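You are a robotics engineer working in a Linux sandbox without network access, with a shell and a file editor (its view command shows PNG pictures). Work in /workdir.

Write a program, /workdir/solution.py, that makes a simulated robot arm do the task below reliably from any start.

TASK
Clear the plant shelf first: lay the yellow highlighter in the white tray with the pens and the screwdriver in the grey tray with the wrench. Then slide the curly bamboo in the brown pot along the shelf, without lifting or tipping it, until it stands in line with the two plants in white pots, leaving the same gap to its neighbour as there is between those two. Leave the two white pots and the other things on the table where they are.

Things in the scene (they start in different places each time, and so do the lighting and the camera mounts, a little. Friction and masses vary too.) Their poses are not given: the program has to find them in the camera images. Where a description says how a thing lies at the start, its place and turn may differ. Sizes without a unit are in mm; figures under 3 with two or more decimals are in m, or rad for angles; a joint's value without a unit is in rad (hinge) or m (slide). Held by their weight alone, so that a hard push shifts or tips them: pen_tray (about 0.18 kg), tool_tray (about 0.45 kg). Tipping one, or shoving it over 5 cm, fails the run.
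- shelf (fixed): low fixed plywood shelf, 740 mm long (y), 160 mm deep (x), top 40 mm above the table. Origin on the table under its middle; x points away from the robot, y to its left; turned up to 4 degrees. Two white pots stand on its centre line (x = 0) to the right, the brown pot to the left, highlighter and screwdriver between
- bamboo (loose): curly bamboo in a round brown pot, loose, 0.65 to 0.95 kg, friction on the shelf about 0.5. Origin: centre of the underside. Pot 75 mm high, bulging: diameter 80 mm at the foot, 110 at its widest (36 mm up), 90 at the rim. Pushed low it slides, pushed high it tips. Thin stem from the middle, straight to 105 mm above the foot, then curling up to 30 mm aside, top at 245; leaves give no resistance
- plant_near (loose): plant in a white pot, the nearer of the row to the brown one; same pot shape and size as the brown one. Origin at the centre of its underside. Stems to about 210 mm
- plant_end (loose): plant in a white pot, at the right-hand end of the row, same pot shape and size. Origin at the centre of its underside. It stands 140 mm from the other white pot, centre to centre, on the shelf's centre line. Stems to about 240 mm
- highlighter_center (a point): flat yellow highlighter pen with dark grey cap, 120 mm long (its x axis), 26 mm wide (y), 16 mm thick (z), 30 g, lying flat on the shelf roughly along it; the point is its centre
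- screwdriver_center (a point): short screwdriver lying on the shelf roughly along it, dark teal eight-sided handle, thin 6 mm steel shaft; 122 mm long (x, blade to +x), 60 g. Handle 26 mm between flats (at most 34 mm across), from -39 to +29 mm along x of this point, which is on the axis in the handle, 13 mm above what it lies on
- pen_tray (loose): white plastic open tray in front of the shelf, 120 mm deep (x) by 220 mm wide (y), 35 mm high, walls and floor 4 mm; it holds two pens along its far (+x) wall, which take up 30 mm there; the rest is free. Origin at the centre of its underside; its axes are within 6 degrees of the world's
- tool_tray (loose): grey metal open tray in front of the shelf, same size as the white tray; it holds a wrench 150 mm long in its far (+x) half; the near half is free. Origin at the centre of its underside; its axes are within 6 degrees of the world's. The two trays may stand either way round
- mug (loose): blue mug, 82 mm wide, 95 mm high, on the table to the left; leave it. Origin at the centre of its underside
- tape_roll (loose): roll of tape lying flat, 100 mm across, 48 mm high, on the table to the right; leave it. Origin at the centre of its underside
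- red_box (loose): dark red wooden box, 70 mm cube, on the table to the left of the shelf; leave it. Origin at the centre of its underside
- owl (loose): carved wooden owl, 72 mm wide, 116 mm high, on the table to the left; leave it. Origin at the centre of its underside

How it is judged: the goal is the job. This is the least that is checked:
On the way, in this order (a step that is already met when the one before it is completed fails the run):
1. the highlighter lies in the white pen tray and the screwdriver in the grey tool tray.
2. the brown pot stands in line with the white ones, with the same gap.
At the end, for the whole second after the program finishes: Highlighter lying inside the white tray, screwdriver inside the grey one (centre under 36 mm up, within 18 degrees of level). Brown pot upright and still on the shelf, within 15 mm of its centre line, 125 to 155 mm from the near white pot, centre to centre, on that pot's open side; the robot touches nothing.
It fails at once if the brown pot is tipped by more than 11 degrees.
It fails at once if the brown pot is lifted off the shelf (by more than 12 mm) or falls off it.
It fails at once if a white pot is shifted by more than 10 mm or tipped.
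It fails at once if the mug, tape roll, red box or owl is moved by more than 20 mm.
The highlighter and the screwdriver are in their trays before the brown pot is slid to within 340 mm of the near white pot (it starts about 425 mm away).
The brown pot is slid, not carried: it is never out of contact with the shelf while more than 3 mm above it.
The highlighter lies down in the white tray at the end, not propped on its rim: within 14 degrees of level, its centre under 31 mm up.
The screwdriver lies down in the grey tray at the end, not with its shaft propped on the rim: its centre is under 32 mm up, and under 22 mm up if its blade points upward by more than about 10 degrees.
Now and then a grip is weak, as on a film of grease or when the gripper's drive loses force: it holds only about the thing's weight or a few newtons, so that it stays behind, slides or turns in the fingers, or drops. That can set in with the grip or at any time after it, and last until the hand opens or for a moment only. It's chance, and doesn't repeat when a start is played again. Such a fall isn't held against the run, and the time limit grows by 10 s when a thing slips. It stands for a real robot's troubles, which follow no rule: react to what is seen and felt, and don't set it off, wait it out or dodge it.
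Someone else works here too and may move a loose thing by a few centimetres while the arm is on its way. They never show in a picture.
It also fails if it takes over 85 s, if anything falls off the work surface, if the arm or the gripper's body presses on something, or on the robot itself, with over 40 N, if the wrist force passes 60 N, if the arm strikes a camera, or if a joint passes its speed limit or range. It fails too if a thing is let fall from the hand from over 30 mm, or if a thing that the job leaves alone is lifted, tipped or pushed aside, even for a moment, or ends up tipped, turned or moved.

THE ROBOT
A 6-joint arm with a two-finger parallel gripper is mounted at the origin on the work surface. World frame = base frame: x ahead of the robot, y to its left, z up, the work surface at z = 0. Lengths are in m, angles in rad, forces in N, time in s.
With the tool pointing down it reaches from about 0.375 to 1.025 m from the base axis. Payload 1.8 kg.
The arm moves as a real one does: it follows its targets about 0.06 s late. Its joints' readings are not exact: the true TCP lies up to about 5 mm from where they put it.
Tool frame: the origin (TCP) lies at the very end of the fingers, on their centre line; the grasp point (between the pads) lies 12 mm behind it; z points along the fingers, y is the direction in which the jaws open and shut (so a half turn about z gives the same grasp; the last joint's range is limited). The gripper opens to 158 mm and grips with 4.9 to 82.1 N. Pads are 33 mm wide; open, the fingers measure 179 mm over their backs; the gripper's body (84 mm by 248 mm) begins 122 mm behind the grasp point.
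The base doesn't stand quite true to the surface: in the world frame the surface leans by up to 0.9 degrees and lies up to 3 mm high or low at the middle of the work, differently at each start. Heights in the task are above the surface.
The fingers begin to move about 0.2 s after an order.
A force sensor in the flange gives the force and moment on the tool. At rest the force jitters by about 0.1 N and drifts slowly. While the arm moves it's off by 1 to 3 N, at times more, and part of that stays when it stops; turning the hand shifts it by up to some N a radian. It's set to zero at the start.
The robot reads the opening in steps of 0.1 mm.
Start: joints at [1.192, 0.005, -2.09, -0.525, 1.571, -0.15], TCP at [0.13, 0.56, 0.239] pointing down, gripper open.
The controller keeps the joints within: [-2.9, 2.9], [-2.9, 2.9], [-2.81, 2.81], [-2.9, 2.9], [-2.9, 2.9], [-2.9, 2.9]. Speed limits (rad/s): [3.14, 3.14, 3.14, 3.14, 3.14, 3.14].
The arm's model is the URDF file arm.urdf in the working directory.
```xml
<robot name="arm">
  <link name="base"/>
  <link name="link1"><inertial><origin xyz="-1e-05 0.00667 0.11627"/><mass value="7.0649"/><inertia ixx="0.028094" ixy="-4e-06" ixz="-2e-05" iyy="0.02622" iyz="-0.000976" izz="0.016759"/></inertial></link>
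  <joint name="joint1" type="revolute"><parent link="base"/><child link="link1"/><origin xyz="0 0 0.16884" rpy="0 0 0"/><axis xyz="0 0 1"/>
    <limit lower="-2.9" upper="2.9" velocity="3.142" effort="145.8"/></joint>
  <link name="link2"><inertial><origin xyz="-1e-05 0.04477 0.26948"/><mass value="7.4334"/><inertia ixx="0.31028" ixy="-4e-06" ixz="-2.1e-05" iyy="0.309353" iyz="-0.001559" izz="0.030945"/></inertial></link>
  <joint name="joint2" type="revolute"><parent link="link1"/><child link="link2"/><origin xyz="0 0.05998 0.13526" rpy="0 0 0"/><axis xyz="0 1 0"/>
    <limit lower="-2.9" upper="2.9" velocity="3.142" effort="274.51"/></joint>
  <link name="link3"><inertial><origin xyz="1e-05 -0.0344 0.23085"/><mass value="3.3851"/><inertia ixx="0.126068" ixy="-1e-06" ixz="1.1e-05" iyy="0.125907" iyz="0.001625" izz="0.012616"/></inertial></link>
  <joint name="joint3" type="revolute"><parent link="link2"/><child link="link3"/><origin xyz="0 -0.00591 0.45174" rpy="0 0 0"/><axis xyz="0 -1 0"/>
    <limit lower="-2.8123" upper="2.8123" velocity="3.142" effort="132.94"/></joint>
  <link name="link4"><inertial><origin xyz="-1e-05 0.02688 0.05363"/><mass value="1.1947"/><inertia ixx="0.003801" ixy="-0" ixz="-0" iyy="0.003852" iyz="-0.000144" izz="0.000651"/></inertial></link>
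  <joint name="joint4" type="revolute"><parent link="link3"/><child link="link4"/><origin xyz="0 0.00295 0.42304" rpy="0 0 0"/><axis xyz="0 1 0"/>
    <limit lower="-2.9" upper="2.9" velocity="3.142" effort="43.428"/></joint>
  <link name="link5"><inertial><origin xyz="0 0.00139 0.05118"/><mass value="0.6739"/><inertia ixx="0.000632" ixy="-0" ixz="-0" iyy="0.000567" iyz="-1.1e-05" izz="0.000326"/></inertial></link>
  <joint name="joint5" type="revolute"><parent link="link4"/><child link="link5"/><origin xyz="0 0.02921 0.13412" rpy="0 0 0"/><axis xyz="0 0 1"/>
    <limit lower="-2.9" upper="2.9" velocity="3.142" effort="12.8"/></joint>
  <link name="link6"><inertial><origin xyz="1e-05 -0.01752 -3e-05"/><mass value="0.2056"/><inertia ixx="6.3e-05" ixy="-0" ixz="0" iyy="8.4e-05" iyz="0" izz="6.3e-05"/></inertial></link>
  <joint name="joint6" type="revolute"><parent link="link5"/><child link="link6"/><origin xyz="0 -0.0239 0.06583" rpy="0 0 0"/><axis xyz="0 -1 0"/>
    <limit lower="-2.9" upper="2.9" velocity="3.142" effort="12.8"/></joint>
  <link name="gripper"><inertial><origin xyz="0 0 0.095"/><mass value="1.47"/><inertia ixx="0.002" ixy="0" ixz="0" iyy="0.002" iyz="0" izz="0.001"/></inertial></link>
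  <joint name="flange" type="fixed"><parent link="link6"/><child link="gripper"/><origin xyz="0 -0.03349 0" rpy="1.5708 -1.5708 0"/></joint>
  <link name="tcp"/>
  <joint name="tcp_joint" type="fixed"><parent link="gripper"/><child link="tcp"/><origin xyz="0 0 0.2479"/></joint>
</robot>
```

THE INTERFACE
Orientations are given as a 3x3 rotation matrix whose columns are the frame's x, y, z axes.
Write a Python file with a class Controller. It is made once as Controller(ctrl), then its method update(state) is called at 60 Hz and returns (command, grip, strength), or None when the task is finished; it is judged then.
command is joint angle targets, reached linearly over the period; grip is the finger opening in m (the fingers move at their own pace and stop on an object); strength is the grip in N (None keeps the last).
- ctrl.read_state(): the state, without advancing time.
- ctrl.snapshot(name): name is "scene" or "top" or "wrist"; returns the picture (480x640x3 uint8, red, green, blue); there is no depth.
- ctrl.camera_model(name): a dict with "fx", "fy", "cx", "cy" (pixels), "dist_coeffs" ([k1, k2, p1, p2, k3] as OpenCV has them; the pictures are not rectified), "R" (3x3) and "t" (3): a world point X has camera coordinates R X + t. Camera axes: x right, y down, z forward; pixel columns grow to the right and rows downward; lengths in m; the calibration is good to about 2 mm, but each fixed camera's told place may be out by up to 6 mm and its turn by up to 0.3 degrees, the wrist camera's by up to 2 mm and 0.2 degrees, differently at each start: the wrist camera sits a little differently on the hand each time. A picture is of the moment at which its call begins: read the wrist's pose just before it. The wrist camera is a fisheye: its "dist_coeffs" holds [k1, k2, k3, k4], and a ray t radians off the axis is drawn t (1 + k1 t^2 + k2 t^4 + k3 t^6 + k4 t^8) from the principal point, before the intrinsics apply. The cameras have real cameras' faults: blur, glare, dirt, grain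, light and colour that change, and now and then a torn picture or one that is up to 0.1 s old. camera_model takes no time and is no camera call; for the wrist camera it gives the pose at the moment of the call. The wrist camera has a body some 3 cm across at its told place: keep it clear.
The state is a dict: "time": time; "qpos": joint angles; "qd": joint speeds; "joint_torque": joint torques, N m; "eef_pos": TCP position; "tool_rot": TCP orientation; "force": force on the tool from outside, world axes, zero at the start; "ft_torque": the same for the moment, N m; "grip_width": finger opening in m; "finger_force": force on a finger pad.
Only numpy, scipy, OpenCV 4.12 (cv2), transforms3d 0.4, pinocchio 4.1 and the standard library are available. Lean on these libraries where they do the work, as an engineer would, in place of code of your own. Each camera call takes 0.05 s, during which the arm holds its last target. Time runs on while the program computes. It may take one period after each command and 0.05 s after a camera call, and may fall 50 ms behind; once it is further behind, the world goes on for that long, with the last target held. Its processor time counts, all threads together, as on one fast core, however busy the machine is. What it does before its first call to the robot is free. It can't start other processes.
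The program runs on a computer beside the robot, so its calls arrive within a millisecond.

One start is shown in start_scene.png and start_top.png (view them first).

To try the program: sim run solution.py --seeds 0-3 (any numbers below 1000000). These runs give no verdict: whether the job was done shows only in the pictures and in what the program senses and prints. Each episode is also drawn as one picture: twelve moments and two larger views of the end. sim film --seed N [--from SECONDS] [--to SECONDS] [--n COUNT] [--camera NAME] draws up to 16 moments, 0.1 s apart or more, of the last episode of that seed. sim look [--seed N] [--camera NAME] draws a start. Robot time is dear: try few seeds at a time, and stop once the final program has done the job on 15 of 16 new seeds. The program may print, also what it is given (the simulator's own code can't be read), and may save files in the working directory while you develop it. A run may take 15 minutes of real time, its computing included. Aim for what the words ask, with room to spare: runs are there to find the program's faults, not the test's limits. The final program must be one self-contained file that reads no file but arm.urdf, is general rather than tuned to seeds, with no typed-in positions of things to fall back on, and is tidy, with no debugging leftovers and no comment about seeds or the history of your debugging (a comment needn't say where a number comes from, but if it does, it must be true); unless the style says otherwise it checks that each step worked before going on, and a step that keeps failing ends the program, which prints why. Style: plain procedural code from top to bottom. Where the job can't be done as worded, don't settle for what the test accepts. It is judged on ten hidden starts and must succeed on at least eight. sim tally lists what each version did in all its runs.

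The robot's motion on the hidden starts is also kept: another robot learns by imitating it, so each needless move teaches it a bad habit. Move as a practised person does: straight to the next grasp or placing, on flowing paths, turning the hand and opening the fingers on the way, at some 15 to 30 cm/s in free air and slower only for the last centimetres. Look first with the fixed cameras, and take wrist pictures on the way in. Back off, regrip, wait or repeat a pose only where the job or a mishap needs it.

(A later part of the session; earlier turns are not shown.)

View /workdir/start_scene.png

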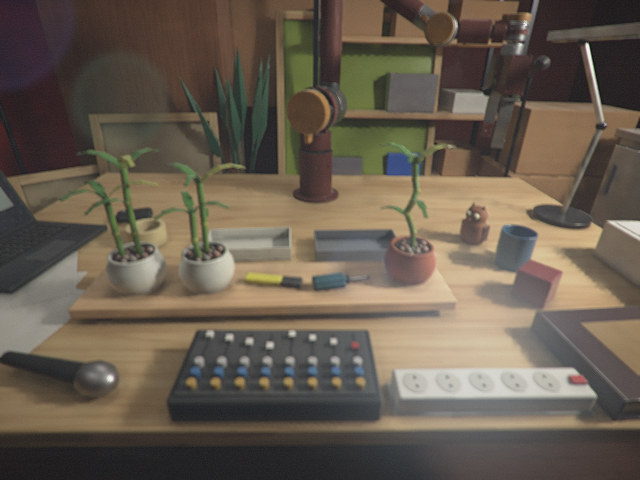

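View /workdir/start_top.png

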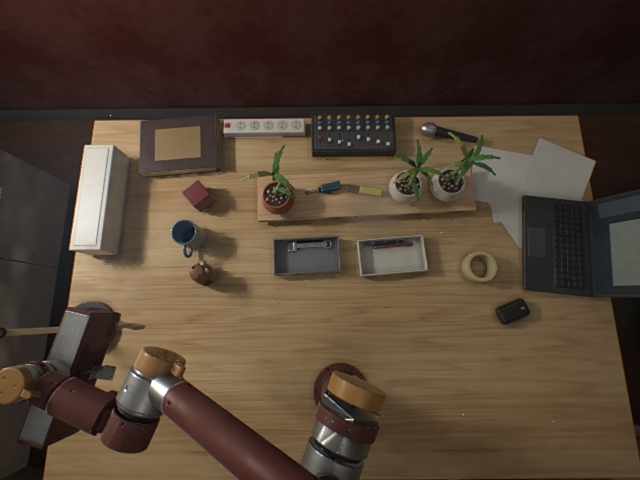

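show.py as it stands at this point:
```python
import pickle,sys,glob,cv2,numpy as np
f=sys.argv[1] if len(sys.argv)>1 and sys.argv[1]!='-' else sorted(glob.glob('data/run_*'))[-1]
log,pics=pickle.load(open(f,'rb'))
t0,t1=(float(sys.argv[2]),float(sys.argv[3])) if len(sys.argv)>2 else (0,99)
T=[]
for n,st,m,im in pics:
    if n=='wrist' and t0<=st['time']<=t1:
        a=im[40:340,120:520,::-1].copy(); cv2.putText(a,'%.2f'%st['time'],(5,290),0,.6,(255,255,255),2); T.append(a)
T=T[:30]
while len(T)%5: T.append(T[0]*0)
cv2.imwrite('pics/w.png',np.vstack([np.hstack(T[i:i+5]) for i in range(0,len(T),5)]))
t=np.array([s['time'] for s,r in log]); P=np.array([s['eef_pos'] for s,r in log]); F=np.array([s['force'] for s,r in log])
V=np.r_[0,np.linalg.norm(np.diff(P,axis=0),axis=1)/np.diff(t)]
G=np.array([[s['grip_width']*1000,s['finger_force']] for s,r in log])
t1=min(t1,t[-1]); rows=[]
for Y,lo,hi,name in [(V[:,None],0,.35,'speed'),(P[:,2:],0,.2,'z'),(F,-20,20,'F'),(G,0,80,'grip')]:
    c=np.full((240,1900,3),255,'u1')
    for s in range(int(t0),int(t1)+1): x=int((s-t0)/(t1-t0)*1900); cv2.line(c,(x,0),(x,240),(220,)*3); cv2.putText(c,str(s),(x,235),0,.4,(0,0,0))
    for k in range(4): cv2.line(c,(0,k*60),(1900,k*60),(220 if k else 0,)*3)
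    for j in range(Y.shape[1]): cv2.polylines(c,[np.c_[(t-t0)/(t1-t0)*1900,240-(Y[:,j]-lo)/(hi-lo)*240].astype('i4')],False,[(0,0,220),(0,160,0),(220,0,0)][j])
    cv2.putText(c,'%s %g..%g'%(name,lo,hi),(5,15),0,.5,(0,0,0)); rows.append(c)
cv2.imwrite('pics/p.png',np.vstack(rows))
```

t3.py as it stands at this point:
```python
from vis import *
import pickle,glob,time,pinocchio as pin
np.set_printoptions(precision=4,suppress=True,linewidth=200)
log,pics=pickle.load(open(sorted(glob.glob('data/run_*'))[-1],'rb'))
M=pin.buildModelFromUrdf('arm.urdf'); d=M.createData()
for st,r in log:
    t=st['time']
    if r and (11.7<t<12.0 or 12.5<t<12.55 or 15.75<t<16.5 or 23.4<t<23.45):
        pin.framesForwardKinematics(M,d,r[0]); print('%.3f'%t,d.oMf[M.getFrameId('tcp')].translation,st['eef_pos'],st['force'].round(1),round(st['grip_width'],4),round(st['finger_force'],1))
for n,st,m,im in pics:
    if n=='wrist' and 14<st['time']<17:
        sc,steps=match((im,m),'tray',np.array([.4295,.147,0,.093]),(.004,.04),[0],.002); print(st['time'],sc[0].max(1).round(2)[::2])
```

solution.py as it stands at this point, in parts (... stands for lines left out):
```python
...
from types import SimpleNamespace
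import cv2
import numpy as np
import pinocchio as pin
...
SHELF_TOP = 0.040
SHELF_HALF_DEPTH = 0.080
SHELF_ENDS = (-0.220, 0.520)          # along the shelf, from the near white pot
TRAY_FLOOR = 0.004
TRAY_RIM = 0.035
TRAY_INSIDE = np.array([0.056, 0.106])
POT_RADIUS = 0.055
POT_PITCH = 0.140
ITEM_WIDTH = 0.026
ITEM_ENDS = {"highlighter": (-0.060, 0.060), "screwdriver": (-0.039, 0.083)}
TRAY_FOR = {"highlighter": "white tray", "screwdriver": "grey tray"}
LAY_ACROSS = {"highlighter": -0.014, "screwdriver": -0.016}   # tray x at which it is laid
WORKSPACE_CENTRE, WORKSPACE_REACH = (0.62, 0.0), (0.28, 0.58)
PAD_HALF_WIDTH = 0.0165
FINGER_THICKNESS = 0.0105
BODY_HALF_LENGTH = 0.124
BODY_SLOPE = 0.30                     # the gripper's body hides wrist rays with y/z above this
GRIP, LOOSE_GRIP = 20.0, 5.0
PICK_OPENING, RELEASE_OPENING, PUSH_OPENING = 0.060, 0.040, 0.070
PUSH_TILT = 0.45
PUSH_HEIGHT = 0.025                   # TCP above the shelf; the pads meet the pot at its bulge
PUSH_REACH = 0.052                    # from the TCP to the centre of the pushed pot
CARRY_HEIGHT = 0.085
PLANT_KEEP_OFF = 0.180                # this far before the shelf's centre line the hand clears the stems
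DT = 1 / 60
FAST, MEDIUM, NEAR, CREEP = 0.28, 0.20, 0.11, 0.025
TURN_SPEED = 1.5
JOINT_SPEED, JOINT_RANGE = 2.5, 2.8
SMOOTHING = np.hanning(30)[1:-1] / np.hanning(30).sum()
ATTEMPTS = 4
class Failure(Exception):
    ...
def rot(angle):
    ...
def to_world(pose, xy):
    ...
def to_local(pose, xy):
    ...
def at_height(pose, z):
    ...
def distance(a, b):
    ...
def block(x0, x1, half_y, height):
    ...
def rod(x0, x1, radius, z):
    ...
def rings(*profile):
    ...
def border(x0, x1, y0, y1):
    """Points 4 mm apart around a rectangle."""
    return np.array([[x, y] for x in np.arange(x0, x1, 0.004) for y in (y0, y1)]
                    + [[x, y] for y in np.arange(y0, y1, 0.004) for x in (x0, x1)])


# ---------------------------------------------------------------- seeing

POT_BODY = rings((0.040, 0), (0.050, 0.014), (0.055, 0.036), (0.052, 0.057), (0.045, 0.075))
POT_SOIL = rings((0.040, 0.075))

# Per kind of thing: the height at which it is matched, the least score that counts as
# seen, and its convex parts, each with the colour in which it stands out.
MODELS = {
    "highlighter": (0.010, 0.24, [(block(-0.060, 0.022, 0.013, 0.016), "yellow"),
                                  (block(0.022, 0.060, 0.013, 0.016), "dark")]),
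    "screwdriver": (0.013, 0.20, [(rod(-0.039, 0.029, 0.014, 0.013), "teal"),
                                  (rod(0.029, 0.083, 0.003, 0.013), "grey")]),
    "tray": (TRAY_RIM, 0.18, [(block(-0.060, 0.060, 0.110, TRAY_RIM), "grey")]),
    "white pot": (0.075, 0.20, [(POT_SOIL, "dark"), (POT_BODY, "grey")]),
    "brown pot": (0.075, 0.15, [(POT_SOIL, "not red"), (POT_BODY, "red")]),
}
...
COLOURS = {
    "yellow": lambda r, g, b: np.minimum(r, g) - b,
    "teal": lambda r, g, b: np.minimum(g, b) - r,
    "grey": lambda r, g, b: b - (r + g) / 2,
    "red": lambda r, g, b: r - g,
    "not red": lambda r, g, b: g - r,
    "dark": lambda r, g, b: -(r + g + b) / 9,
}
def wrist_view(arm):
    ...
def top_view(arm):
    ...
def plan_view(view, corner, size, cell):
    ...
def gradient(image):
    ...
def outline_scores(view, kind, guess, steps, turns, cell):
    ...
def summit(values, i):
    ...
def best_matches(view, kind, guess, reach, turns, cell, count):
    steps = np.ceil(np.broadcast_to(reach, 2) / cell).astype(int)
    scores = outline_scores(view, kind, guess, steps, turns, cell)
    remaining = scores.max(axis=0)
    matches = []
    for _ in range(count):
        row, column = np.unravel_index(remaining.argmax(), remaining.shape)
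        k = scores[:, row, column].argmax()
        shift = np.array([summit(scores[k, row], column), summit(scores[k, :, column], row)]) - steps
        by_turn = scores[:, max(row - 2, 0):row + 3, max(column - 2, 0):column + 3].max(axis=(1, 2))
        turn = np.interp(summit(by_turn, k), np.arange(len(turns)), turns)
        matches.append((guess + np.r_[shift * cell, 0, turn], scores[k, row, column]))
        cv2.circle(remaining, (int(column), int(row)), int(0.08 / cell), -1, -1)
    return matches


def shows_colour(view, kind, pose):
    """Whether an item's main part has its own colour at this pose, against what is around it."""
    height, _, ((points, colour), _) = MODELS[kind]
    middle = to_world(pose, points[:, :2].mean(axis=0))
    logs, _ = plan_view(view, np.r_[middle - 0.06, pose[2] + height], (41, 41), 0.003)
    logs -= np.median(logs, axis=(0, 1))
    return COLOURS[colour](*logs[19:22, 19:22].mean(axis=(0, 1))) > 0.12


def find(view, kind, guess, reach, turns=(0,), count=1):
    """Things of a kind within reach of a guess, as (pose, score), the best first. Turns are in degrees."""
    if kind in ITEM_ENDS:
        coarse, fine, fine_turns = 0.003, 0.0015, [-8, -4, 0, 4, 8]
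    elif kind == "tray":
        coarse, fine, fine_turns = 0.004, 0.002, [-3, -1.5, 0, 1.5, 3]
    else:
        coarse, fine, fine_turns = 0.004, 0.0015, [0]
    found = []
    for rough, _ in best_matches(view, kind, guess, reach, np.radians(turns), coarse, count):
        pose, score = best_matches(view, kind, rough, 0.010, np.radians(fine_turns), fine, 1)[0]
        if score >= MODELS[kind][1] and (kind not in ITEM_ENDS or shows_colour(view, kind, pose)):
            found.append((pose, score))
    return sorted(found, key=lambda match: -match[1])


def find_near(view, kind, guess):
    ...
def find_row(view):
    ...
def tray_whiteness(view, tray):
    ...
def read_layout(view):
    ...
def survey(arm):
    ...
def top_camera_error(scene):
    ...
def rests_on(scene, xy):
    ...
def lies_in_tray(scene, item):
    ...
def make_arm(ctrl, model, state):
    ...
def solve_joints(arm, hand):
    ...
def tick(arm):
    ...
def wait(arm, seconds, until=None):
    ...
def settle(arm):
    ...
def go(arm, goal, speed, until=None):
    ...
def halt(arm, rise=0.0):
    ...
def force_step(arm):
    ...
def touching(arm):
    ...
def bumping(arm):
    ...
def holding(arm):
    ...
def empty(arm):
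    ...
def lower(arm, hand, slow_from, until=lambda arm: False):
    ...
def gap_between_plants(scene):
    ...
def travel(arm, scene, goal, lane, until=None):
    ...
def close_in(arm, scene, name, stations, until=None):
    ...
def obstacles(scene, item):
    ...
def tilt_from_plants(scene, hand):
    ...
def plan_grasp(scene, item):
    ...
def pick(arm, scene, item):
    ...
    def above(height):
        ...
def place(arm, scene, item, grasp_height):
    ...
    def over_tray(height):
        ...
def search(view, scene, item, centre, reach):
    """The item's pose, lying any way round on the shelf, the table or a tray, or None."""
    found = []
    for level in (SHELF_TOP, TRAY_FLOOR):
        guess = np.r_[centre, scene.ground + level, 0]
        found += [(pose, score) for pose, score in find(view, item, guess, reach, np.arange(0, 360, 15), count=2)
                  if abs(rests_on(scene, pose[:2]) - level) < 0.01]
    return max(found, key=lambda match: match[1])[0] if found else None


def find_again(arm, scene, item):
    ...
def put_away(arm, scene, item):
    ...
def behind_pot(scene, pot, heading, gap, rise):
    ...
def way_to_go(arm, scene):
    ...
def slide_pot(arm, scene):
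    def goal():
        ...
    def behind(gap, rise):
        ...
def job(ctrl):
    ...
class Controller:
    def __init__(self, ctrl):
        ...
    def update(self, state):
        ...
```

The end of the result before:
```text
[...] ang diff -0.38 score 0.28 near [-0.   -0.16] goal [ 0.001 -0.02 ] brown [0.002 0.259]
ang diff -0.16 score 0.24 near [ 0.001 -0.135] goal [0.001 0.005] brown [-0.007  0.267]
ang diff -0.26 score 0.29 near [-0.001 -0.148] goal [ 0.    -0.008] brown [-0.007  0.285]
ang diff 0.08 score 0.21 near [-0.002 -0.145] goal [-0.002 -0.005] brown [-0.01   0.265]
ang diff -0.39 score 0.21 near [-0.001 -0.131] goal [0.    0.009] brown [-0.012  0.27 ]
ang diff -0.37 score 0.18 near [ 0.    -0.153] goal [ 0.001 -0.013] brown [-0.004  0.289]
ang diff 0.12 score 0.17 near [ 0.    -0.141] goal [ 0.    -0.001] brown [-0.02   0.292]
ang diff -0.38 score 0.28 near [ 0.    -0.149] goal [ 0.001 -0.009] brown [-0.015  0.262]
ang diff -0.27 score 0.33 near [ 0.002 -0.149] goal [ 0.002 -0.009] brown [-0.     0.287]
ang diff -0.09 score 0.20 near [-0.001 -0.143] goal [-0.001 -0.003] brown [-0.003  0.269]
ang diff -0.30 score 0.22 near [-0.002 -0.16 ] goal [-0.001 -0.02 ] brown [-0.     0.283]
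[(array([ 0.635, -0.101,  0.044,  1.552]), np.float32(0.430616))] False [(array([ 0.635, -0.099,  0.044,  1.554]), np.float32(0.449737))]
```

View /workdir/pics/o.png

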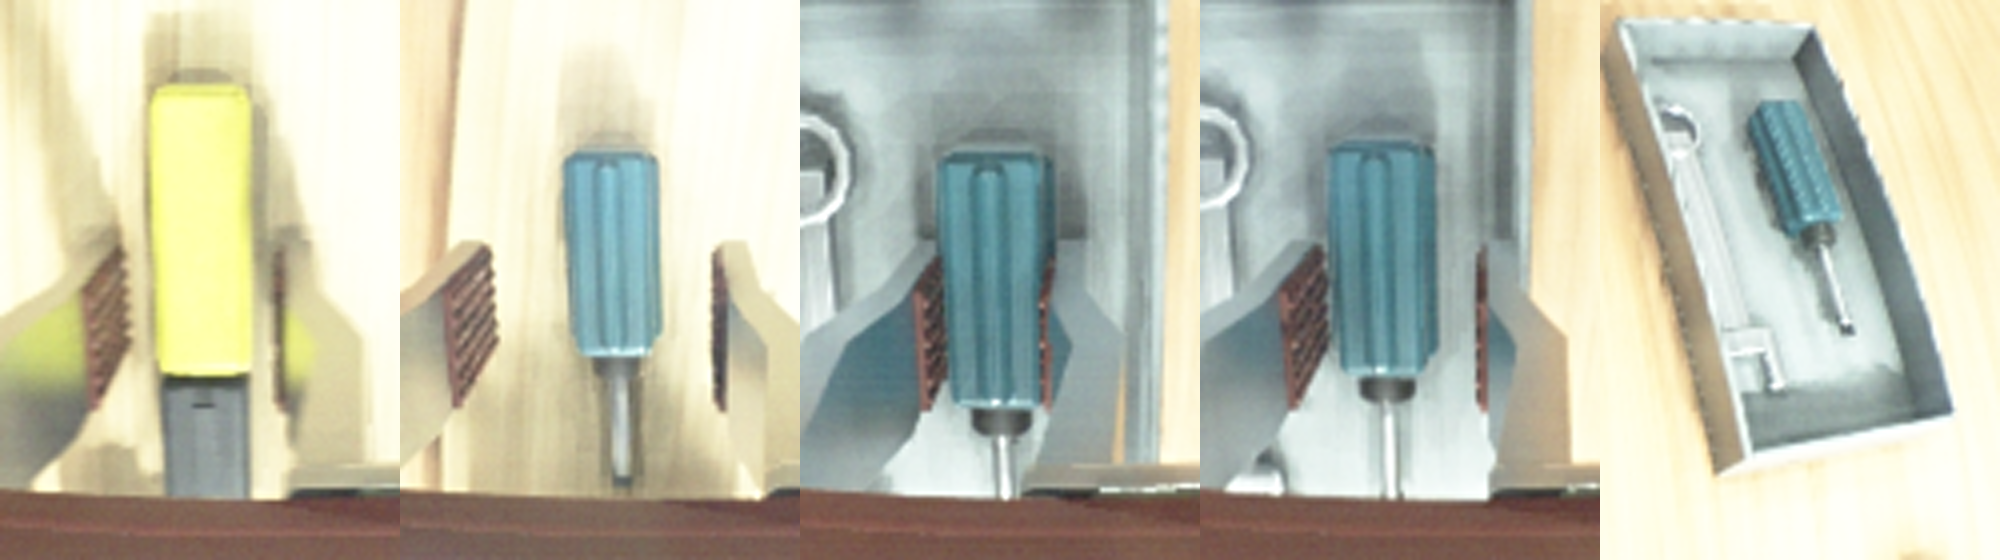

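```bash
cd /workdir; python - <<'E'
s=open('solution.py').read()
s=s.replace('''                                  (rod(0.029, 0.083, 0.003, 0.013), "grey")]),''','''                                  (rod(0.029, 0.037, 0.008, 0.013), "dark"),
                                  (rod(0.037, 0.083, 0.003, 0.013), "grey")]),''')
s=s.replace("height, _, ((points, colour), _) = MODELS[kind]","height, _, ((points, colour), *_) = MODELS[kind]")
open('solution.py','w').write(s)
E
cat > t6.py <<'E'
import solution as S, numpy as np, pickle, glob, time, cv2
from types import SimpleNamespace as NS
np.set_printoptions(precision=3,suppress=True,linewidth=200)
log,pics=pickle.load(open(sorted(glob.glob('data/run_*'))[0],'rb')); T=[]
for n,st,m,im in pics:
    t=st['time']; v=NS(image=im,camera=m,wrist=True)
    if n!='wrist': continue
    if t<6:
        l,_=S.plan_view(v,np.r_[.635-.06,-.119-.06,.054],(41,41),.003); print(t,np.exp(np.median(l,(0,1))),np.exp(l[19:22,19:22].mean((0,1))))
    if 10<t<13 or 15<t<21:
        g=np.r_[.66,.017,.044,1.67] if t<13 else np.r_[.413,.122,.008,1.67]
        print(t,[S.find(v,'screwdriver',g,.03,tt) for tt in [(0,),(180,)]])
E
python t6.py
```

```text
3.7 [262.338 261.223 237.408] [262.98 262.98 181.15]
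3.9833 [262.294 261.494 242.164] [262.981 262.979 210.162]
5.2167 [252.383 248.243 189.508] [262.922 262.928 180.952]
10.6333 [[(array([0.66 , 0.017, 0.044, 1.666]), np.float32(0.4680421))], [(array([0.661, 0.008, 0.044, 4.774]), np.float32(0.3474979))]]
10.9167 [[(array([0.66 , 0.018, 0.044, 1.669]), np.float32(0.4382082))], [(array([0.66 , 0.008, 0.044, 4.765]), np.float32(0.33602494))]]
12.1167 [[(array([0.66 , 0.017, 0.044, 1.67 ]), np.float32(0.38537207))], [(array([0.66 , 0.009, 0.044, 4.768]), np.float32(0.34495175))]]
15.9667 [[(array([0.415, 0.122, 0.008, 1.617]), np.float32(0.32286894))], [(array([0.415, 0.114, 0.008, 4.749]), np.float32(0.34377676))]]
16.6833 [[(array([0.413, 0.122, 0.008, 1.658]), np.float32(0.3311611))], [(array([0.414, 0.113, 0.008, 4.798]), np.float32(0.31760937))]]
18.5167 [[(array([0.413, 0.121, 0.008, 1.619]), np.float32(0.3291756))], [(array([0.414, 0.117, 0.008, 4.823]), np.float32(0.26398054))]]
18.8333 [[(array([0.412, 0.121, 0.008, 1.612]), np.float32(0.3374453))], [(array([0.413, 0.116, 0.008, 4.811]), np.float32(0.26696324))]]
20.7 [[(array([0.412, 0.121, 0.008, 1.621]), np.float32(0.3240149))], [(array([0.412, 0.112, 0.008, 4.822]), np.float32(0.27290437))]]
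```

```bash
cd /workdir; python - <<'E'
s=open('solution.py').read()
s=s.replace('''        if score >= MODELS[kind][1] and (kind not in ITEM_ENDS or shows_colour(view, kind, pose)):''','''        if score >= MODELS[kind][1]:''')
s=s.replace('''    scores = outline_scores(view, kind, guess, steps, turns, cell)
''','''    scores = outline_scores(view, kind, guess, steps, turns, cell)
    scores -= 0.02 * (1 - np.cos(turns))[:, None, None]       # in doubt, a thing has not turned round
''')
s=s.replace('''        guess = np.r_[centre, scene.ground + level, 0]
        found += [(pose, score) for pose, score in find(view, item, guess, reach, np.arange(0, 360, 15), count=2)
                  if abs(rests_on(scene, pose[:2]) - level) < 0.01]''','''        guess = np.r_[centre, scene.ground + level, scene.poses[item][3]]
        found += [(pose, score) for pose, score in find(view, item, guess, reach, np.arange(-180, 180, 15), count=3)
                  if abs(rests_on(scene, pose[:2]) - level) < 0.01 and shows_colour(view, item, pose)]''')
s=s.replace('"highlighter": (0.010, 0.24,','"highlighter": (0.010, 0.22,')
open('solution.py','w').write(s)
t=open('rec_tail.py').read()
t+='''
_find = find
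def find(view, kind, guess, reach, turns=(0,), count=1):
    r = _find(view, kind, guess, reach, turns, count)
    if _C[0].log: print('  %.2f %s %s' % (_C[0].log[-1][0]['time'], 'W' if view.wrist else 'T', kind), *(r[0] if r else ['NONE']), (r[0][0][:2]-guess[:2]) if r else '')
    return r
_halt = halt
def halt(arm, rise=0.0):
    print('  %.2f halt z %.4f' % (arm.state['time'], arm.state['eef_pos'][2]), force_step(arm).round(1)); _halt(arm, rise)
_C = [None]
_init = Controller.__init__
def _i(s, c): _C[0] = s; s.log = []; _init(s, c)
Controller.__init__ = _i
'''
open('rec_tail.py','w').write(t)
E
cat solution.py rec_tail.py > rec.py; time sim run rec.py --seeds 1-4
```

```text
seed 1: ran (24.82 s, 0.23 s of it while the program computed)
  peaks (forces smoothed over 0.04 s; joint_speed as a share of its limit): {'wrist_N': 10.16, 'joint_speed': 0.38}
  printed:
      3.41 W highlighter [0.652  0.0596 0.04   1.8444] 0.38172966 [ 0.0301 -0.001 ]
      3.83 W highlighter [0.632  0.0568 0.04   1.8379] 0.4740633 [-0.0201 -0.0027]
      4.21 W highlighter [0.6321 0.0575 0.04   1.813 ] 0.46338716 [0.0002 0.0007]
      5.36 halt z 0.0413 [-2.8  0.5  7.4]
      7.22 W tray [ 0.405  -0.1117  0.     -0.0668] 0.45488438 [-0.0028 -0.013 ]
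      7.53 W tray [ 0.4146 -0.1084  0.     -0.0884] 0.4638366 [0.0096 0.0033]
      7.83 W tray [ 0.4175 -0.1065  0.     -0.0755] 0.4321942 [0.0029 0.0019]
      9.12 halt z 0.0090 [-3.4  3.  11.9]
      9.39 W highlighter [ 0.4053 -0.105   0.0053  1.5053] 0.445047 [0.0017 0.0005]
      10.82 W screwdriver [ 0.6179 -0.0898  0.0413  1.6757] 0.4129328 [-0.0012  0.002 ]
      11.11 W screwdriver [ 0.6203 -0.0895  0.0413  1.7064] 0.46345147 [0.0024 0.0004]
      12.32 halt z 0.0432 [-4.4  2.  11.7]
      14.88 W tray [0.3514 0.2562 0.     0.0044] 0.33862764 [0.0057 0.0044]
      15.16 W tray [0.3542 0.2477 0.     0.0178] 0.44223928 [ 0.0029 -0.0085]
      15.44 W tray [0.3541 0.2506 0.     0.0043] 0.43988264 [-0.0002  0.0029]
      16.69 halt z 0.0112 [-4.9 -2.  15.7]
      16.96 W screwdriver [0.3413 0.2353 0.0051 1.6421] 0.30381587 [0.0031 0.0001]
      18.64 W brown pot [0.6113 0.1963 0.0411 0.    ] 0.2988736 [0.0007 0.005 ]
      18.93 W brown pot [0.6144 0.2003 0.0411 0.    ] 0.29542863 [0.0032 0.004 ]
      22.29 T brown pot [ 0.6199 -0.0665  0.04    0.    ] 0.3059588 [-0.0042 -0.0004]
    done: the brown pot stands 140 mm from its neighbour and 4 mm off the line
    REC data/run_1799225057130491869.pkl
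seed 2: ran (25.11 s, 0.23 s of it while the program computed)
  peaks (forces smoothed over 0.04 s; joint_speed as a share of its limit): {'wrist_N': 13.9, 'joint_speed': 0.32}
  printed:
      3.34 W highlighter [0.6282 0.0552 0.04   1.4415] 0.45237255 [-0.0038  0.0056]
      3.64 W highlighter [0.628  0.0555 0.04   1.4194] 0.3785301 [-0.0001  0.0003]
      4.72 halt z 0.0432 [-11.9  -0.2  19.2]
      6.81 W tray [ 0.431  -0.1889  0.      0.0509] 0.39087352 [-0.0022  0.0008]
      7.08 W tray [ 0.4312 -0.2281  0.      0.0545] 0.2859846 [ 0.0002 -0.0392]
      7.62 W tray [ 0.4301 -0.1893  0.      0.0582] 0.3501928 [-0.0011  0.0387]
      8.18 W tray [ 0.4301 -0.1885  0.      0.0531] 0.36079827 [0.     0.0008]
      9.68 halt z 0.0050 [-3.2  3.8  9.8]
      9.94 W highlighter [ 0.4156 -0.1904  0.0072  1.6164] 0.4423854 [-0.0006 -0.0012]
      11.53 W screwdriver [ 0.6328 -0.09    0.0432  1.6436] 0.37232324 [0.001  0.0009]
      11.81 W screwdriver [ 0.6328 -0.0872  0.0432  1.6401] 0.37016422 [-0.      0.0028]
      13.09 halt z 0.0419 [-11.8   1.7  18.1]
      14.97 W tray [ 0.4408  0.1202  0.     -0.1025] 0.31845602 [-0.0031  0.0033]
      15.24 W tray [ 0.4376  0.1214  0.     -0.1016] 0.38269538 [-0.0032  0.0012]
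      16.61 halt z 0.0078 [-7.4 -0.2 14. ]
      16.88 W screwdriver [0.4207 0.1097 0.0059 1.4726] 0.2845937 [0.0005 0.0019]
      18.89 W brown pot [0.6652 0.1792 0.0419 0.    ] 0.36514506 [0.0034 0.0023]
      19.19 W brown pot [0.6648 0.1792 0.0419 0.    ] 0.36979887 [-0.0004  0.    ]
      22.57 T brown pot [ 0.6481 -0.1028  0.04    0.    ] 0.26884267 [-0.006   0.0034]
    done: the brown pot stands 143 mm from its neighbour and 6 mm off the line
    REC data/run_1799225056546476162.pkl
seed 3: ran (24.07 s, 0.23 s of it while the program computed)
  peaks (forces smoothed over 0.04 s; joint_speed as a share of its limit): {'wrist_N': 10.5, 'joint_speed': 0.42}
  printed:
      3.62 W screwdriver [0.6219 0.004  0.04   1.8816] 0.38714826 [0.0035 0.01  ]
      3.92 W screwdriver [0.6203 0.0049 0.04   1.8857] 0.48237777 [-0.0016  0.0009]
      5.00 halt z 0.0431 [-5.1 -0.3  6.5]
      6.88 W tray [ 0.4287 -0.1707  0.     -0.07  ] 0.46296844 [-0.0001  0.0036]
      7.15 W tray [ 0.4299 -0.1713  0.     -0.0858] 0.43347535 [ 0.0012 -0.0006]
      8.70 halt z 0.0041 [-3.2  1.6 10.7]
      8.97 W screwdriver [ 0.4113 -0.1879  0.0071  1.4882] 0.33801007 [-0.0013 -0.0026]
      10.47 W highlighter [ 0.6095 -0.1193  0.0431  1.6501] 0.44225094 [ 0.0008 -0.0014]
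      10.75 W highlighter [ 0.6092 -0.1195  0.0431  1.6482] 0.5418484 [-0.0003 -0.0002]
      11.97 halt z 0.0424 [-9.6  3.  17.1]
      14.15 W tray [ 0.4386  0.1355  0.     -0.0213] 0.33567035 [0.0005 0.0049]
      14.42 W tray [ 0.4395  0.1359  0.     -0.0297] 0.40884933 [0.0009 0.0004]
      15.88 halt z 0.0056 [-2.6 -1.2  8.2]
      16.15 W highlighter [0.4258 0.135  0.0064 1.5295] 0.48341987 [ 0.0003 -0.0013]
      17.87 W brown pot [0.6009 0.1501 0.0424 0.    ] 0.37207144 [0.0021 0.0091]
      18.15 W brown pot [0.6014 0.1494 0.0424 0.    ] 0.40310392 [ 0.0005 -0.0007]
      21.53 T brown pot [ 0.6099 -0.132   0.04    0.    ] 0.24640816 [-0.0034  0.0024]
    done: the brown pot stands 143 mm from its neighbour and 3 mm off the line
    REC data/run_1799225054467312315.pkl
seed 4: ran (24.86 s, 0.23 s of it while the program computed)
  peaks (forces smoothed over 0.04 s; joint_speed as a share of its limit): {'wrist_N': 10.14, 'joint_speed': 0.34}
  printed:
      3.73 W screwdriver [ 0.6787 -0.0978  0.04    1.319 ] 0.47742006 [0.006 0.   ]
      4.03 W screwdriver [ 0.6783 -0.0956  0.04    1.3141] 0.54292417 [-0.0004  0.0022]
      5.04 halt z 0.0449 [-4.   1.7 10.6]
      7.03 W tray [ 0.429  -0.1776  0.      0.1123] 0.5621245 [-0.0018 -0.0164]
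      7.34 W tray [ 0.4358 -0.1659  0.      0.0944] 0.45505676 [0.0068 0.0117]
      7.66 W tray [ 0.4353 -0.1655  0.      0.1005] 0.42835423 [-0.0005  0.0004]
      8.96 halt z 0.0120 [1.  0.1 5.1]
      9.22 W screwdriver [ 0.4207 -0.1868  0.0089  1.6686] 0.33235854 [-0.0003 -0.0044]
      11.14 W highlighter [0.6715 0.0487 0.0449 1.5689] 0.4139572 [0.0018 0.0037]
      11.43 W highlighter [0.6725 0.0449 0.0449 1.5914] 0.4970282 [ 0.001  -0.0038]
      12.66 halt z 0.0446 [-5.   1.2 13.2]
      14.59 W tray [0.4263 0.1271 0.     0.0189] 0.3367042 [-0.0023 -0.002 ]
      14.86 W tray [ 0.4316  0.1278  0.     -0.016 ] 0.4192421 [0.0053 0.0007]
      16.23 halt z 0.0109 [-5.7  0.2 13.8]
      16.49 W highlighter [0.4179 0.1291 0.0086 1.5701] 0.45075735 [0.0003 0.0011]
      18.48 W brown pot [0.6606 0.2057 0.0446 0.    ] 0.3000555 [0.0005 0.0136]
      18.76 W brown pot [0.662  0.2058 0.0446 0.    ] 0.33179668 [0.0013 0.0001]
      22.32 T brown pot [ 0.64   -0.1038  0.04    0.    ] 0.24846317 [-0.0062 -0.0047]
    done: the brown pot stands 135 mm from its neighbour and 6 mm off the line
    REC data/run_1799225056982535654.pkl
seed 1 drawn, picture: /workdir/pics/film_17_1.png
seed 2 drawn, picture: /workdir/pics/film_17_2.png
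seed 3 drawn, picture: /workdir/pics/film_17_3.png
seed 4 drawn, picture: /workdir/pics/film_17_4.png
4 run

real	0m30.120s
user	0m0.023s
sys	0m0.000s
```

```bash
cd /workdir; python show.py data/run_1799225056546476162.pkl
```

View /workdir/pics/w.png

View /workdir/pics/p.png

View /workdir/pics/film_17_3.png

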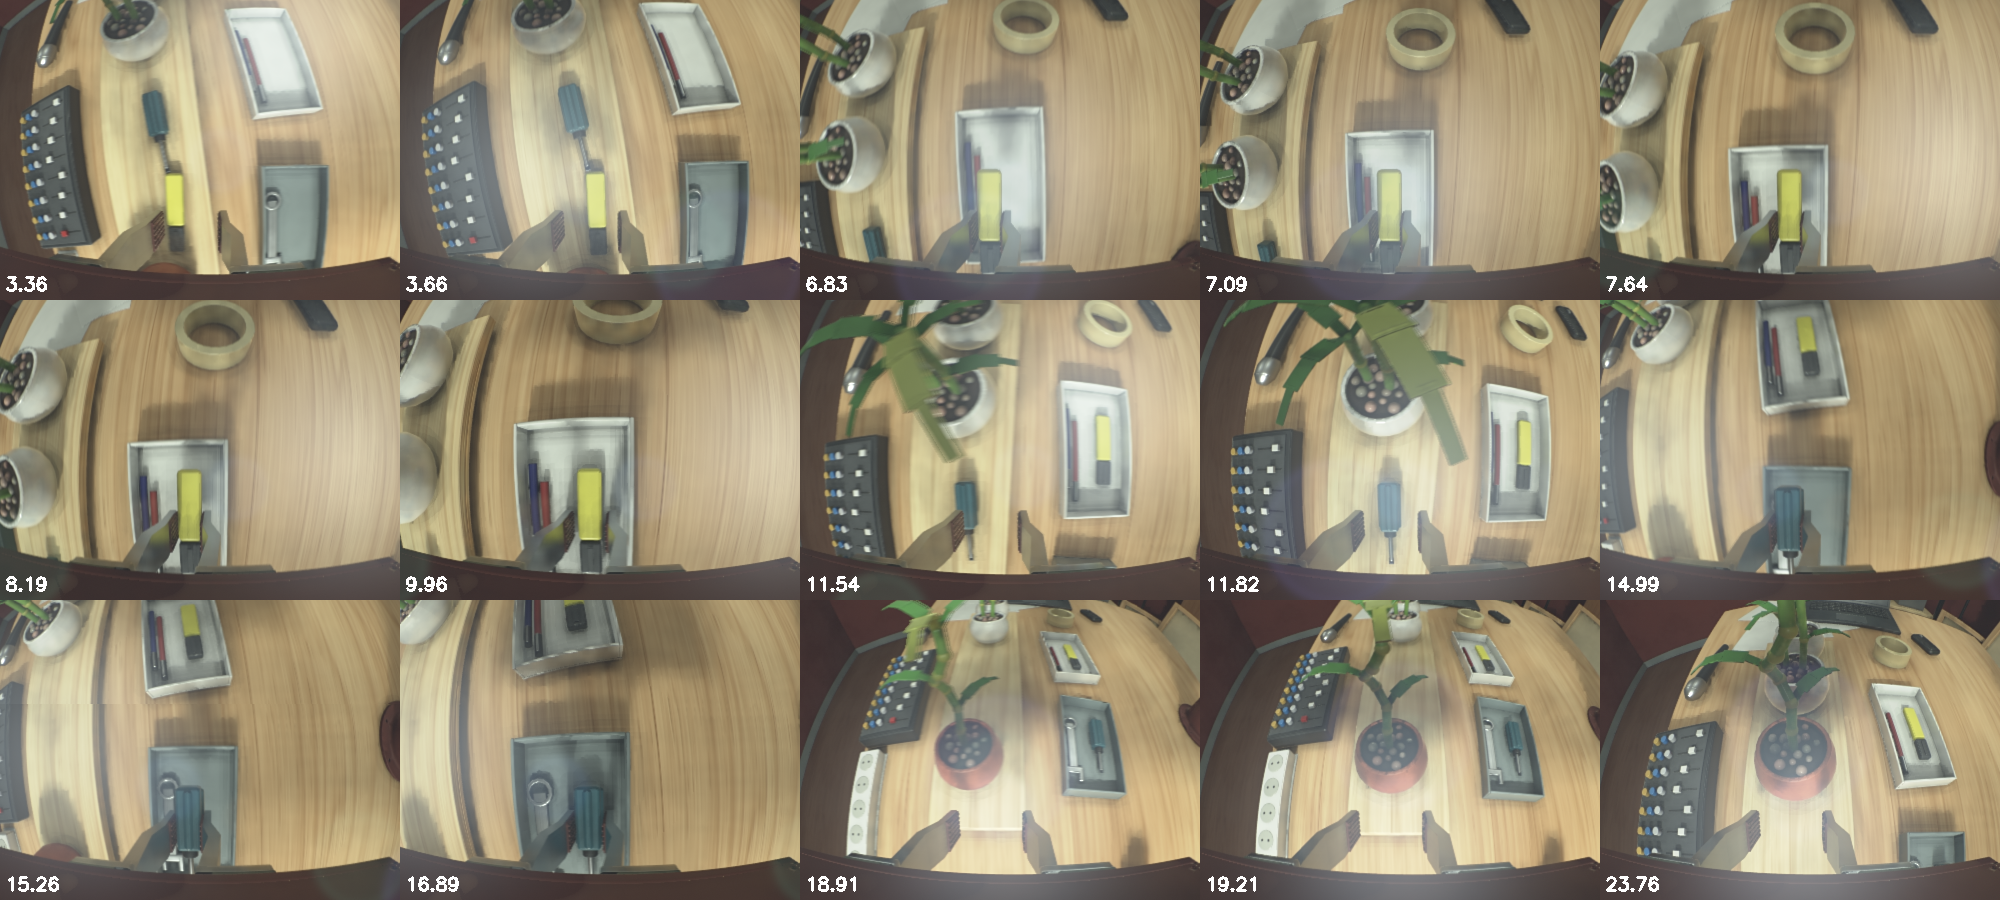

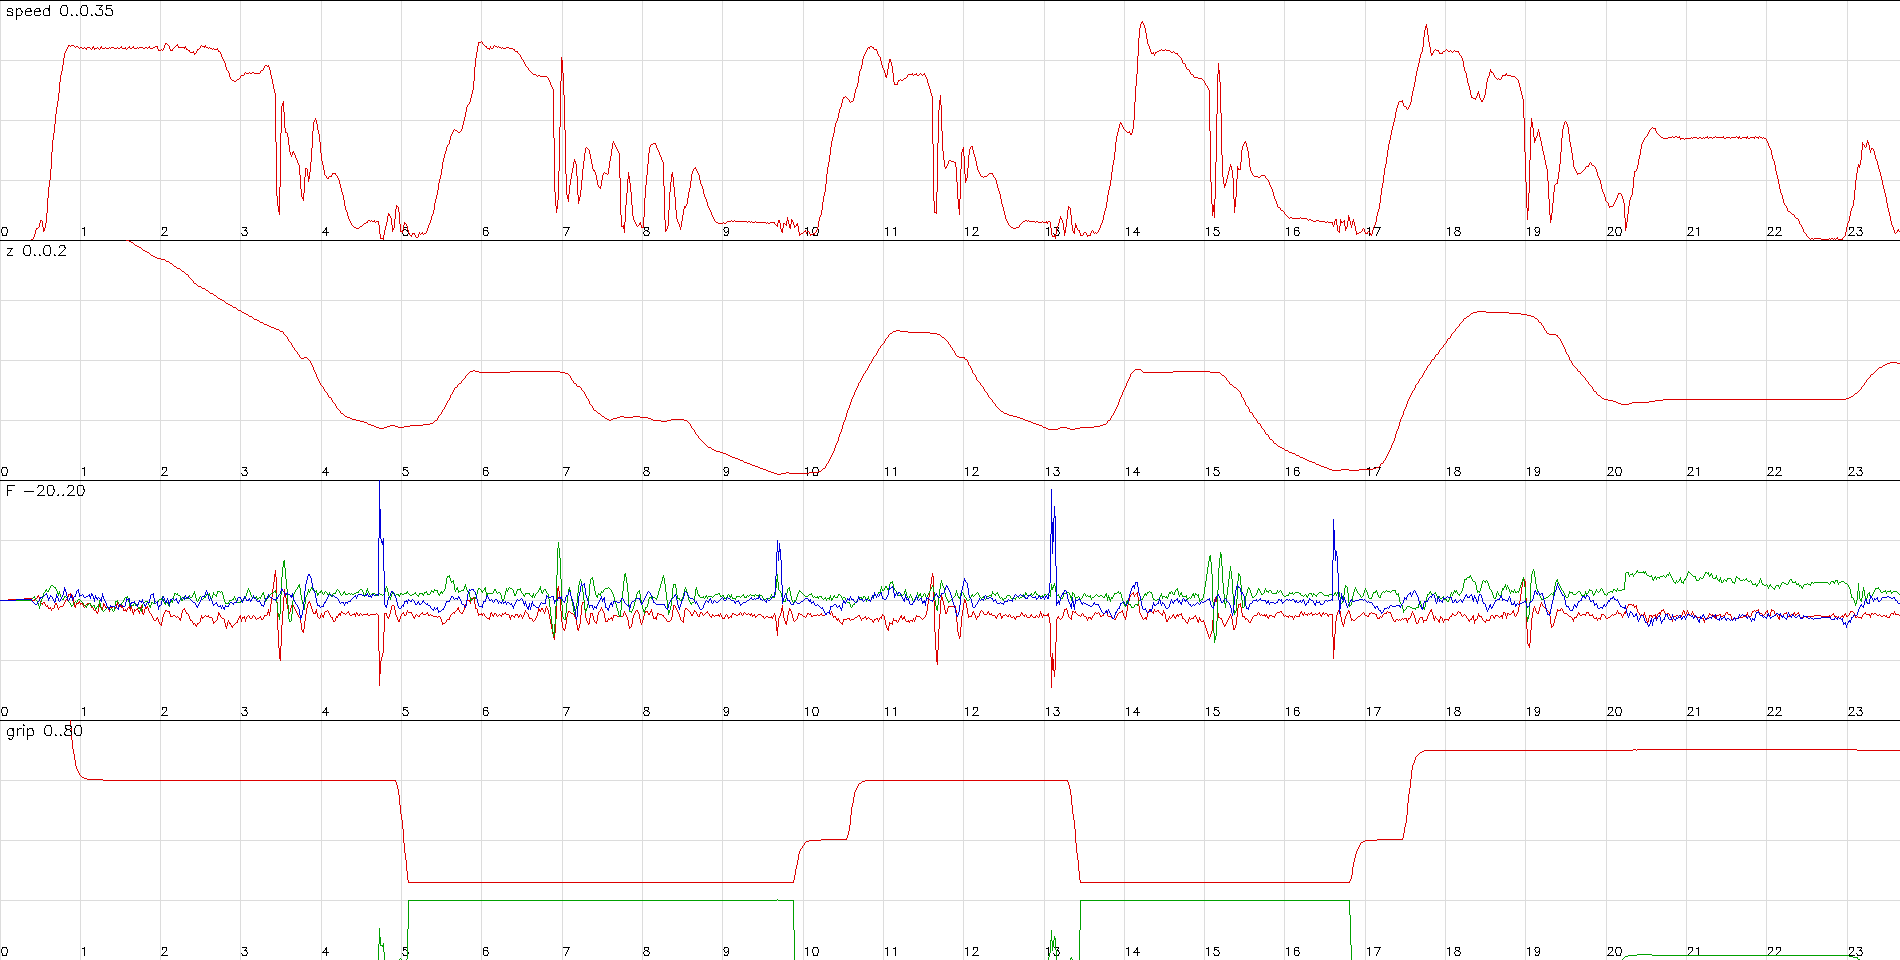

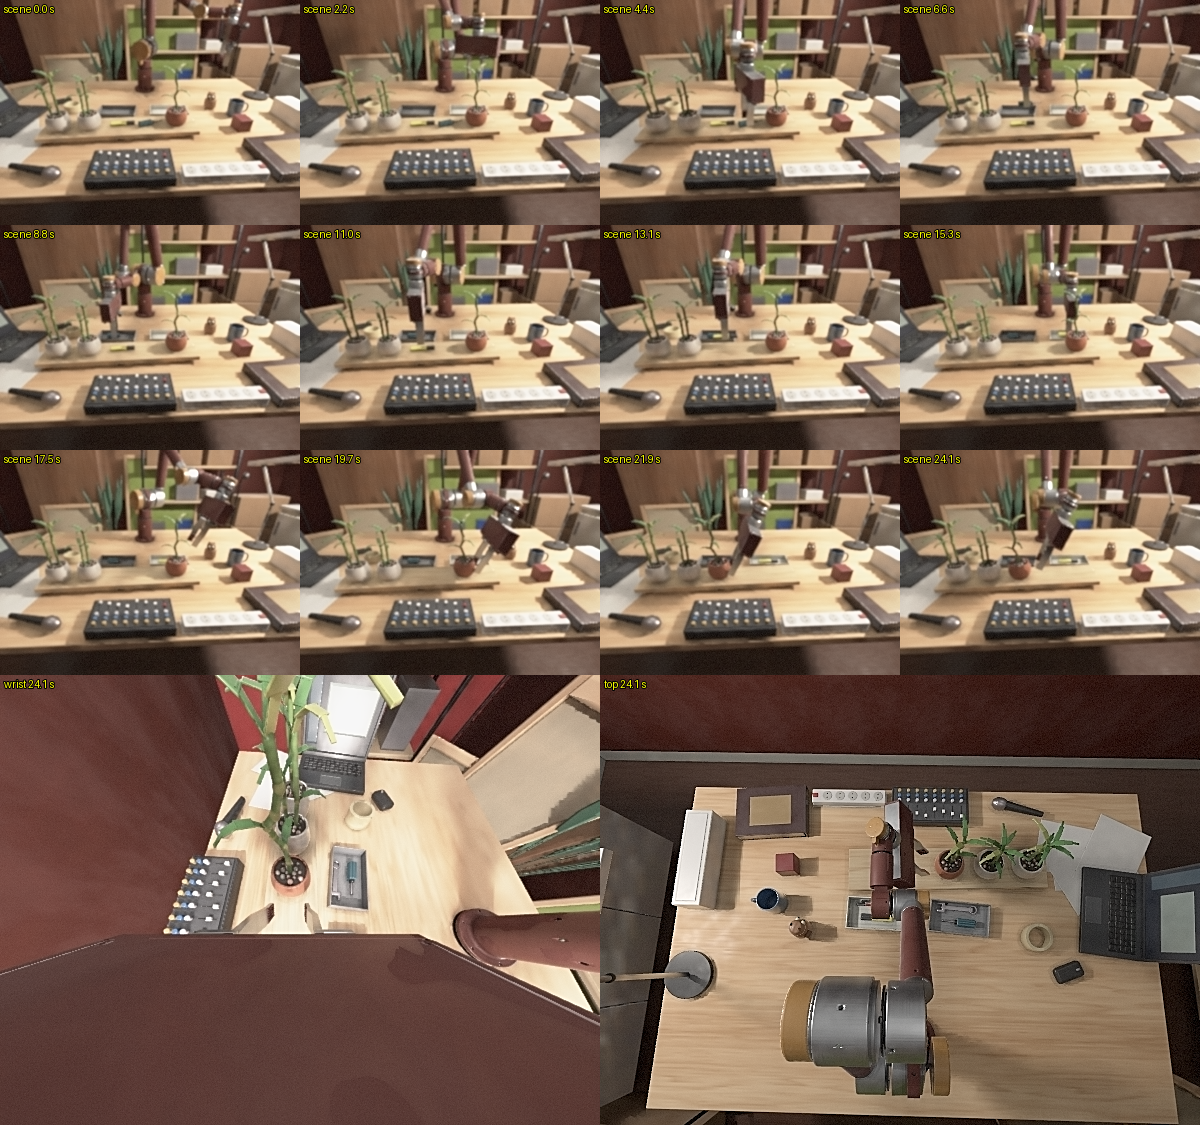

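```bash
cd /workdir; cat > t7.py <<'E'
import solution as S, numpy as np, pickle, glob, time, cv2
from t5 import shelf_fit
from types import SimpleNamespace as NS
np.set_printoptions(precision=3,suppress=True,linewidth=220)
log,pics=pickle.load(open('data/run_1799225056546476162.pkl','rb'))
for n,st,m,im in pics:
    if n=='wrist' and 6<st['time']<9:
        v=NS(image=im,camera=m,wrist=True)
        for cell in (.004,.002):
            sc=S.outline_scores(v,'tray',np.array([.4301,-.189,.003,.053]),np.array([2,int(.06/cell)]),[0],cell); print(round(st['time'],2),(sc[0].max(1)[::int(.004/cell)]*100).astype(int))
for f in sorted(glob.glob('data/run_*')):
    log,pics=pickle.load(open(f,'rb'))
    t=np.array([s['time'] for s,r in log]); F=np.array([s['force'] for s,r in log]); P=np.array([s['eef_pos'] for s,r in log])
    k=np.arange(len(t)-330,len(t),20); print(f); print(' z',(P[k,2]*1e3).round(1)); print(' Fy',np.array([F[i-5:i+5,1].mean() for i in k]).round(1)); print(' Fz',np.array([F[i-5:i+5,2].mean() for i in k]).round(1))
B=S.MODELS['brown pot']
for name,parts in dict(cur=B[2],dark=[(S.POT_SOIL,'dark'),(S.POT_BODY,'red')],both=B[2]+[(S.POT_SOIL,'dark')],soil=[(S.POT_SOIL,'dark'),(S.POT_SOIL,'not red')]).items():
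    S.MODELS['brown pot']=(B[0],.1,parts); o=[]
    for f in sorted(glob.glob('data/cap_*')):
        d=pickle.load(open(f,'rb')); v=NS(image=d['top'][0],camera=d['top_m'],wrist=False)
        sh,b=S.find_row(v); o.append([S.to_local(sh,b[:2])[0],S.find(v,'brown pot',b,.01)[0][1]])
    print(name,*np.array(o).T,np.mean(o,0))
E
python t7.py
```

```text
6.83 [32 33 33 32 31 31 31 32 33 34 36 37 39 41 43 41 38 36 33 30 28 27 26 26 26 25 25 24 24 23 22]
6.83 [28 27 27 27 27 26 25 27 29 28 29 30 30 31 35 37 32 30 28 25 24 23 23 22 22 22 22 21 20 19 19]
7.09 [27 29 31 33 34 36 35 34 32 32 32 32 32 33 34 34 33 30 27 24 23 23 23 23 23 22 21 19 17 16 15]
7.09 [24 25 25 26 27 28 29 27 26 25 25 26 26 25 26 28 27 25 21 20 20 19 19 18 18 18 18 17 14 12 13]
7.64 [30 30 30 31 32 32 31 30 30 30 30 30 31 34 37 37 35 30 26 23 21 19 18 18 19 19 19 17 16 15 14]
7.64 [26 26 26 27 27 27 26 26 25 25 25 26 26 25 30 34 30 24 21 21 20 18 16 16 17 18 17 15 14 13 12]
8.19 [30 30 31 32 33 33 33 32 31 31 31 31 32 34 37 38 37 33 28 25 24 22 21 19 18 18 19 19 18 16 15]
8.19 [27 27 27 28 29 29 28 27 27 26 26 27 27 27 30 35 33 27 22 22 21 21 20 18 16 17 18 17 16 15 14]
data/run_1799224686485052553.pkl
 z [124.2  96.8  74.1  69.8  71.7  72.9  74.3  73.9  73.3  72.1  72.1  72.2  72.8  73.5  73.5  86.1 100.3]
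 Fy [-10.9 -10.9 -11.2 -10.8  -9.3  -9.5  -9.   -7.5  -7.4  -8.2  -8.5  -9.2  -9.3  -9.1  -9.1 -11.3 -11. ]
 Fz [ 2.6  4.   2.4  2.4 -0.4  0.1  1.4  4.9  5.4  4.2  2.6  1.   0.8  1.2  1.   2.7  2.9]
data/run_1799225054467312315.pkl
 z [ 77.4 129.4 140.7 140.1 121.8  90.3  67.4  64.7  66.8  67.4  67.4  69.4  68.4  67.5  67.4  75.5  97.2]
 Fy [-4.3 -0.8 -1.9 -2.4 -1.7 -1.6 -2.1  1.8  0.8  0.6  0.7  0.4  0.2  0.2 -0.1 -2.9 -2. ]
 Fz [-1.5 -1.2 -1.4 -0.8 -0.5 -0.8 -1.2 -2.5 -3.8 -3.7 -4.4 -4.  -3.9 -4.1 -4.  -2.3 -0.5]
data/run_1799225056546476162.pkl
 z [107.2 135.4 139.6 138.1 121.1  88.1  66.5  64.7  66.7  67.   67.   67.   67.   67.1  67.2  76.3  97. ]
 Fy [0.6 2.7 1.5 0.5 1.7 1.  1.3 4.4 3.8 3.8 3.9 3.4 2.3 2.8 2.9 0.5 1.3]
 Fz [ 0.1  0.3 -0.8 -0.7  0.1 -0.1 -0.5 -2.7 -3.  -2.8 -2.9 -2.8 -2.7 -2.7 -3.  -1.3  0.4]
data/run_1799225056982535654.pkl
 z [122.6 143.1 141.8 136.6 105.1  76.8  65.4  67.7  69.7  69.7  69.7  69.6  69.6  70.1  70.3  78.5  99.7]
 Fy [3.4 5.4 3.5 5.2 4.4 4.1 4.2 7.4 6.7 6.5 7.  7.2 6.3 6.6 6.9 2.8 4.4]
 Fz [-1.9 -1.9 -3.  -1.6 -2.7 -2.4 -2.8 -5.3 -5.1 -5.2 -5.2 -5.2 -5.3 -5.4 -5.4 -3.7 -1.8]
data/run_1799225057130491869.pkl
 z [ 73.5 127.7 139.7 139.  121.4  93.1  67.3  62.7  65.   66.1  66.2  66.1  68.2  67.2  66.2  72.9  95.8]
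 Fy [4.6 7.5 6.6 6.  6.2 6.6 6.  7.3 8.  8.  8.1 8.  7.5 7.9 8.1 6.  6.6]
 Fz [-1.8 -2.2 -2.5 -2.5 -2.5 -2.4 -3.1 -3.1 -5.6 -5.2 -5.4 -5.4 -4.9 -5.5 -5.  -3.3 -2.4]
cur [-0.008 -0.001 -0.009 -0.008 -0.007 -0.015 -0.008 -0.019 -0.018 -0.004 -0.002 -0.001] [0.213 0.321 0.299 0.327 0.294 0.315 0.311 0.277 0.375 0.335 0.242 0.351] [-0.008  0.305]
dark [-0.006  0.005 -0.003 -0.005 -0.003 -0.011 -0.004 -0.018 -0.015  0.     0.     0.001] [0.29  0.406 0.352 0.371 0.386 0.369 0.394 0.386 0.438 0.363 0.283 0.428] [-0.005  0.372]
both [-0.007  0.002 -0.003 -0.003 -0.001 -0.01  -0.004 -0.017 -0.016  0.     0.001  0.002] [0.205 0.257 0.246 0.222 0.193 0.246 0.286 0.241 0.276 0.264 0.226 0.282] [-0.005  0.245]
soil [-0.005  0.002 -0.002 -0.002  0.039 -0.01  -0.003 -0.016 -0.017  0.031  0.     0.002] [0.165 0.197 0.166 0.12  0.124 0.202 0.226 0.179 0.164 0.174 0.214 0.211] [0.002 0.179]
```

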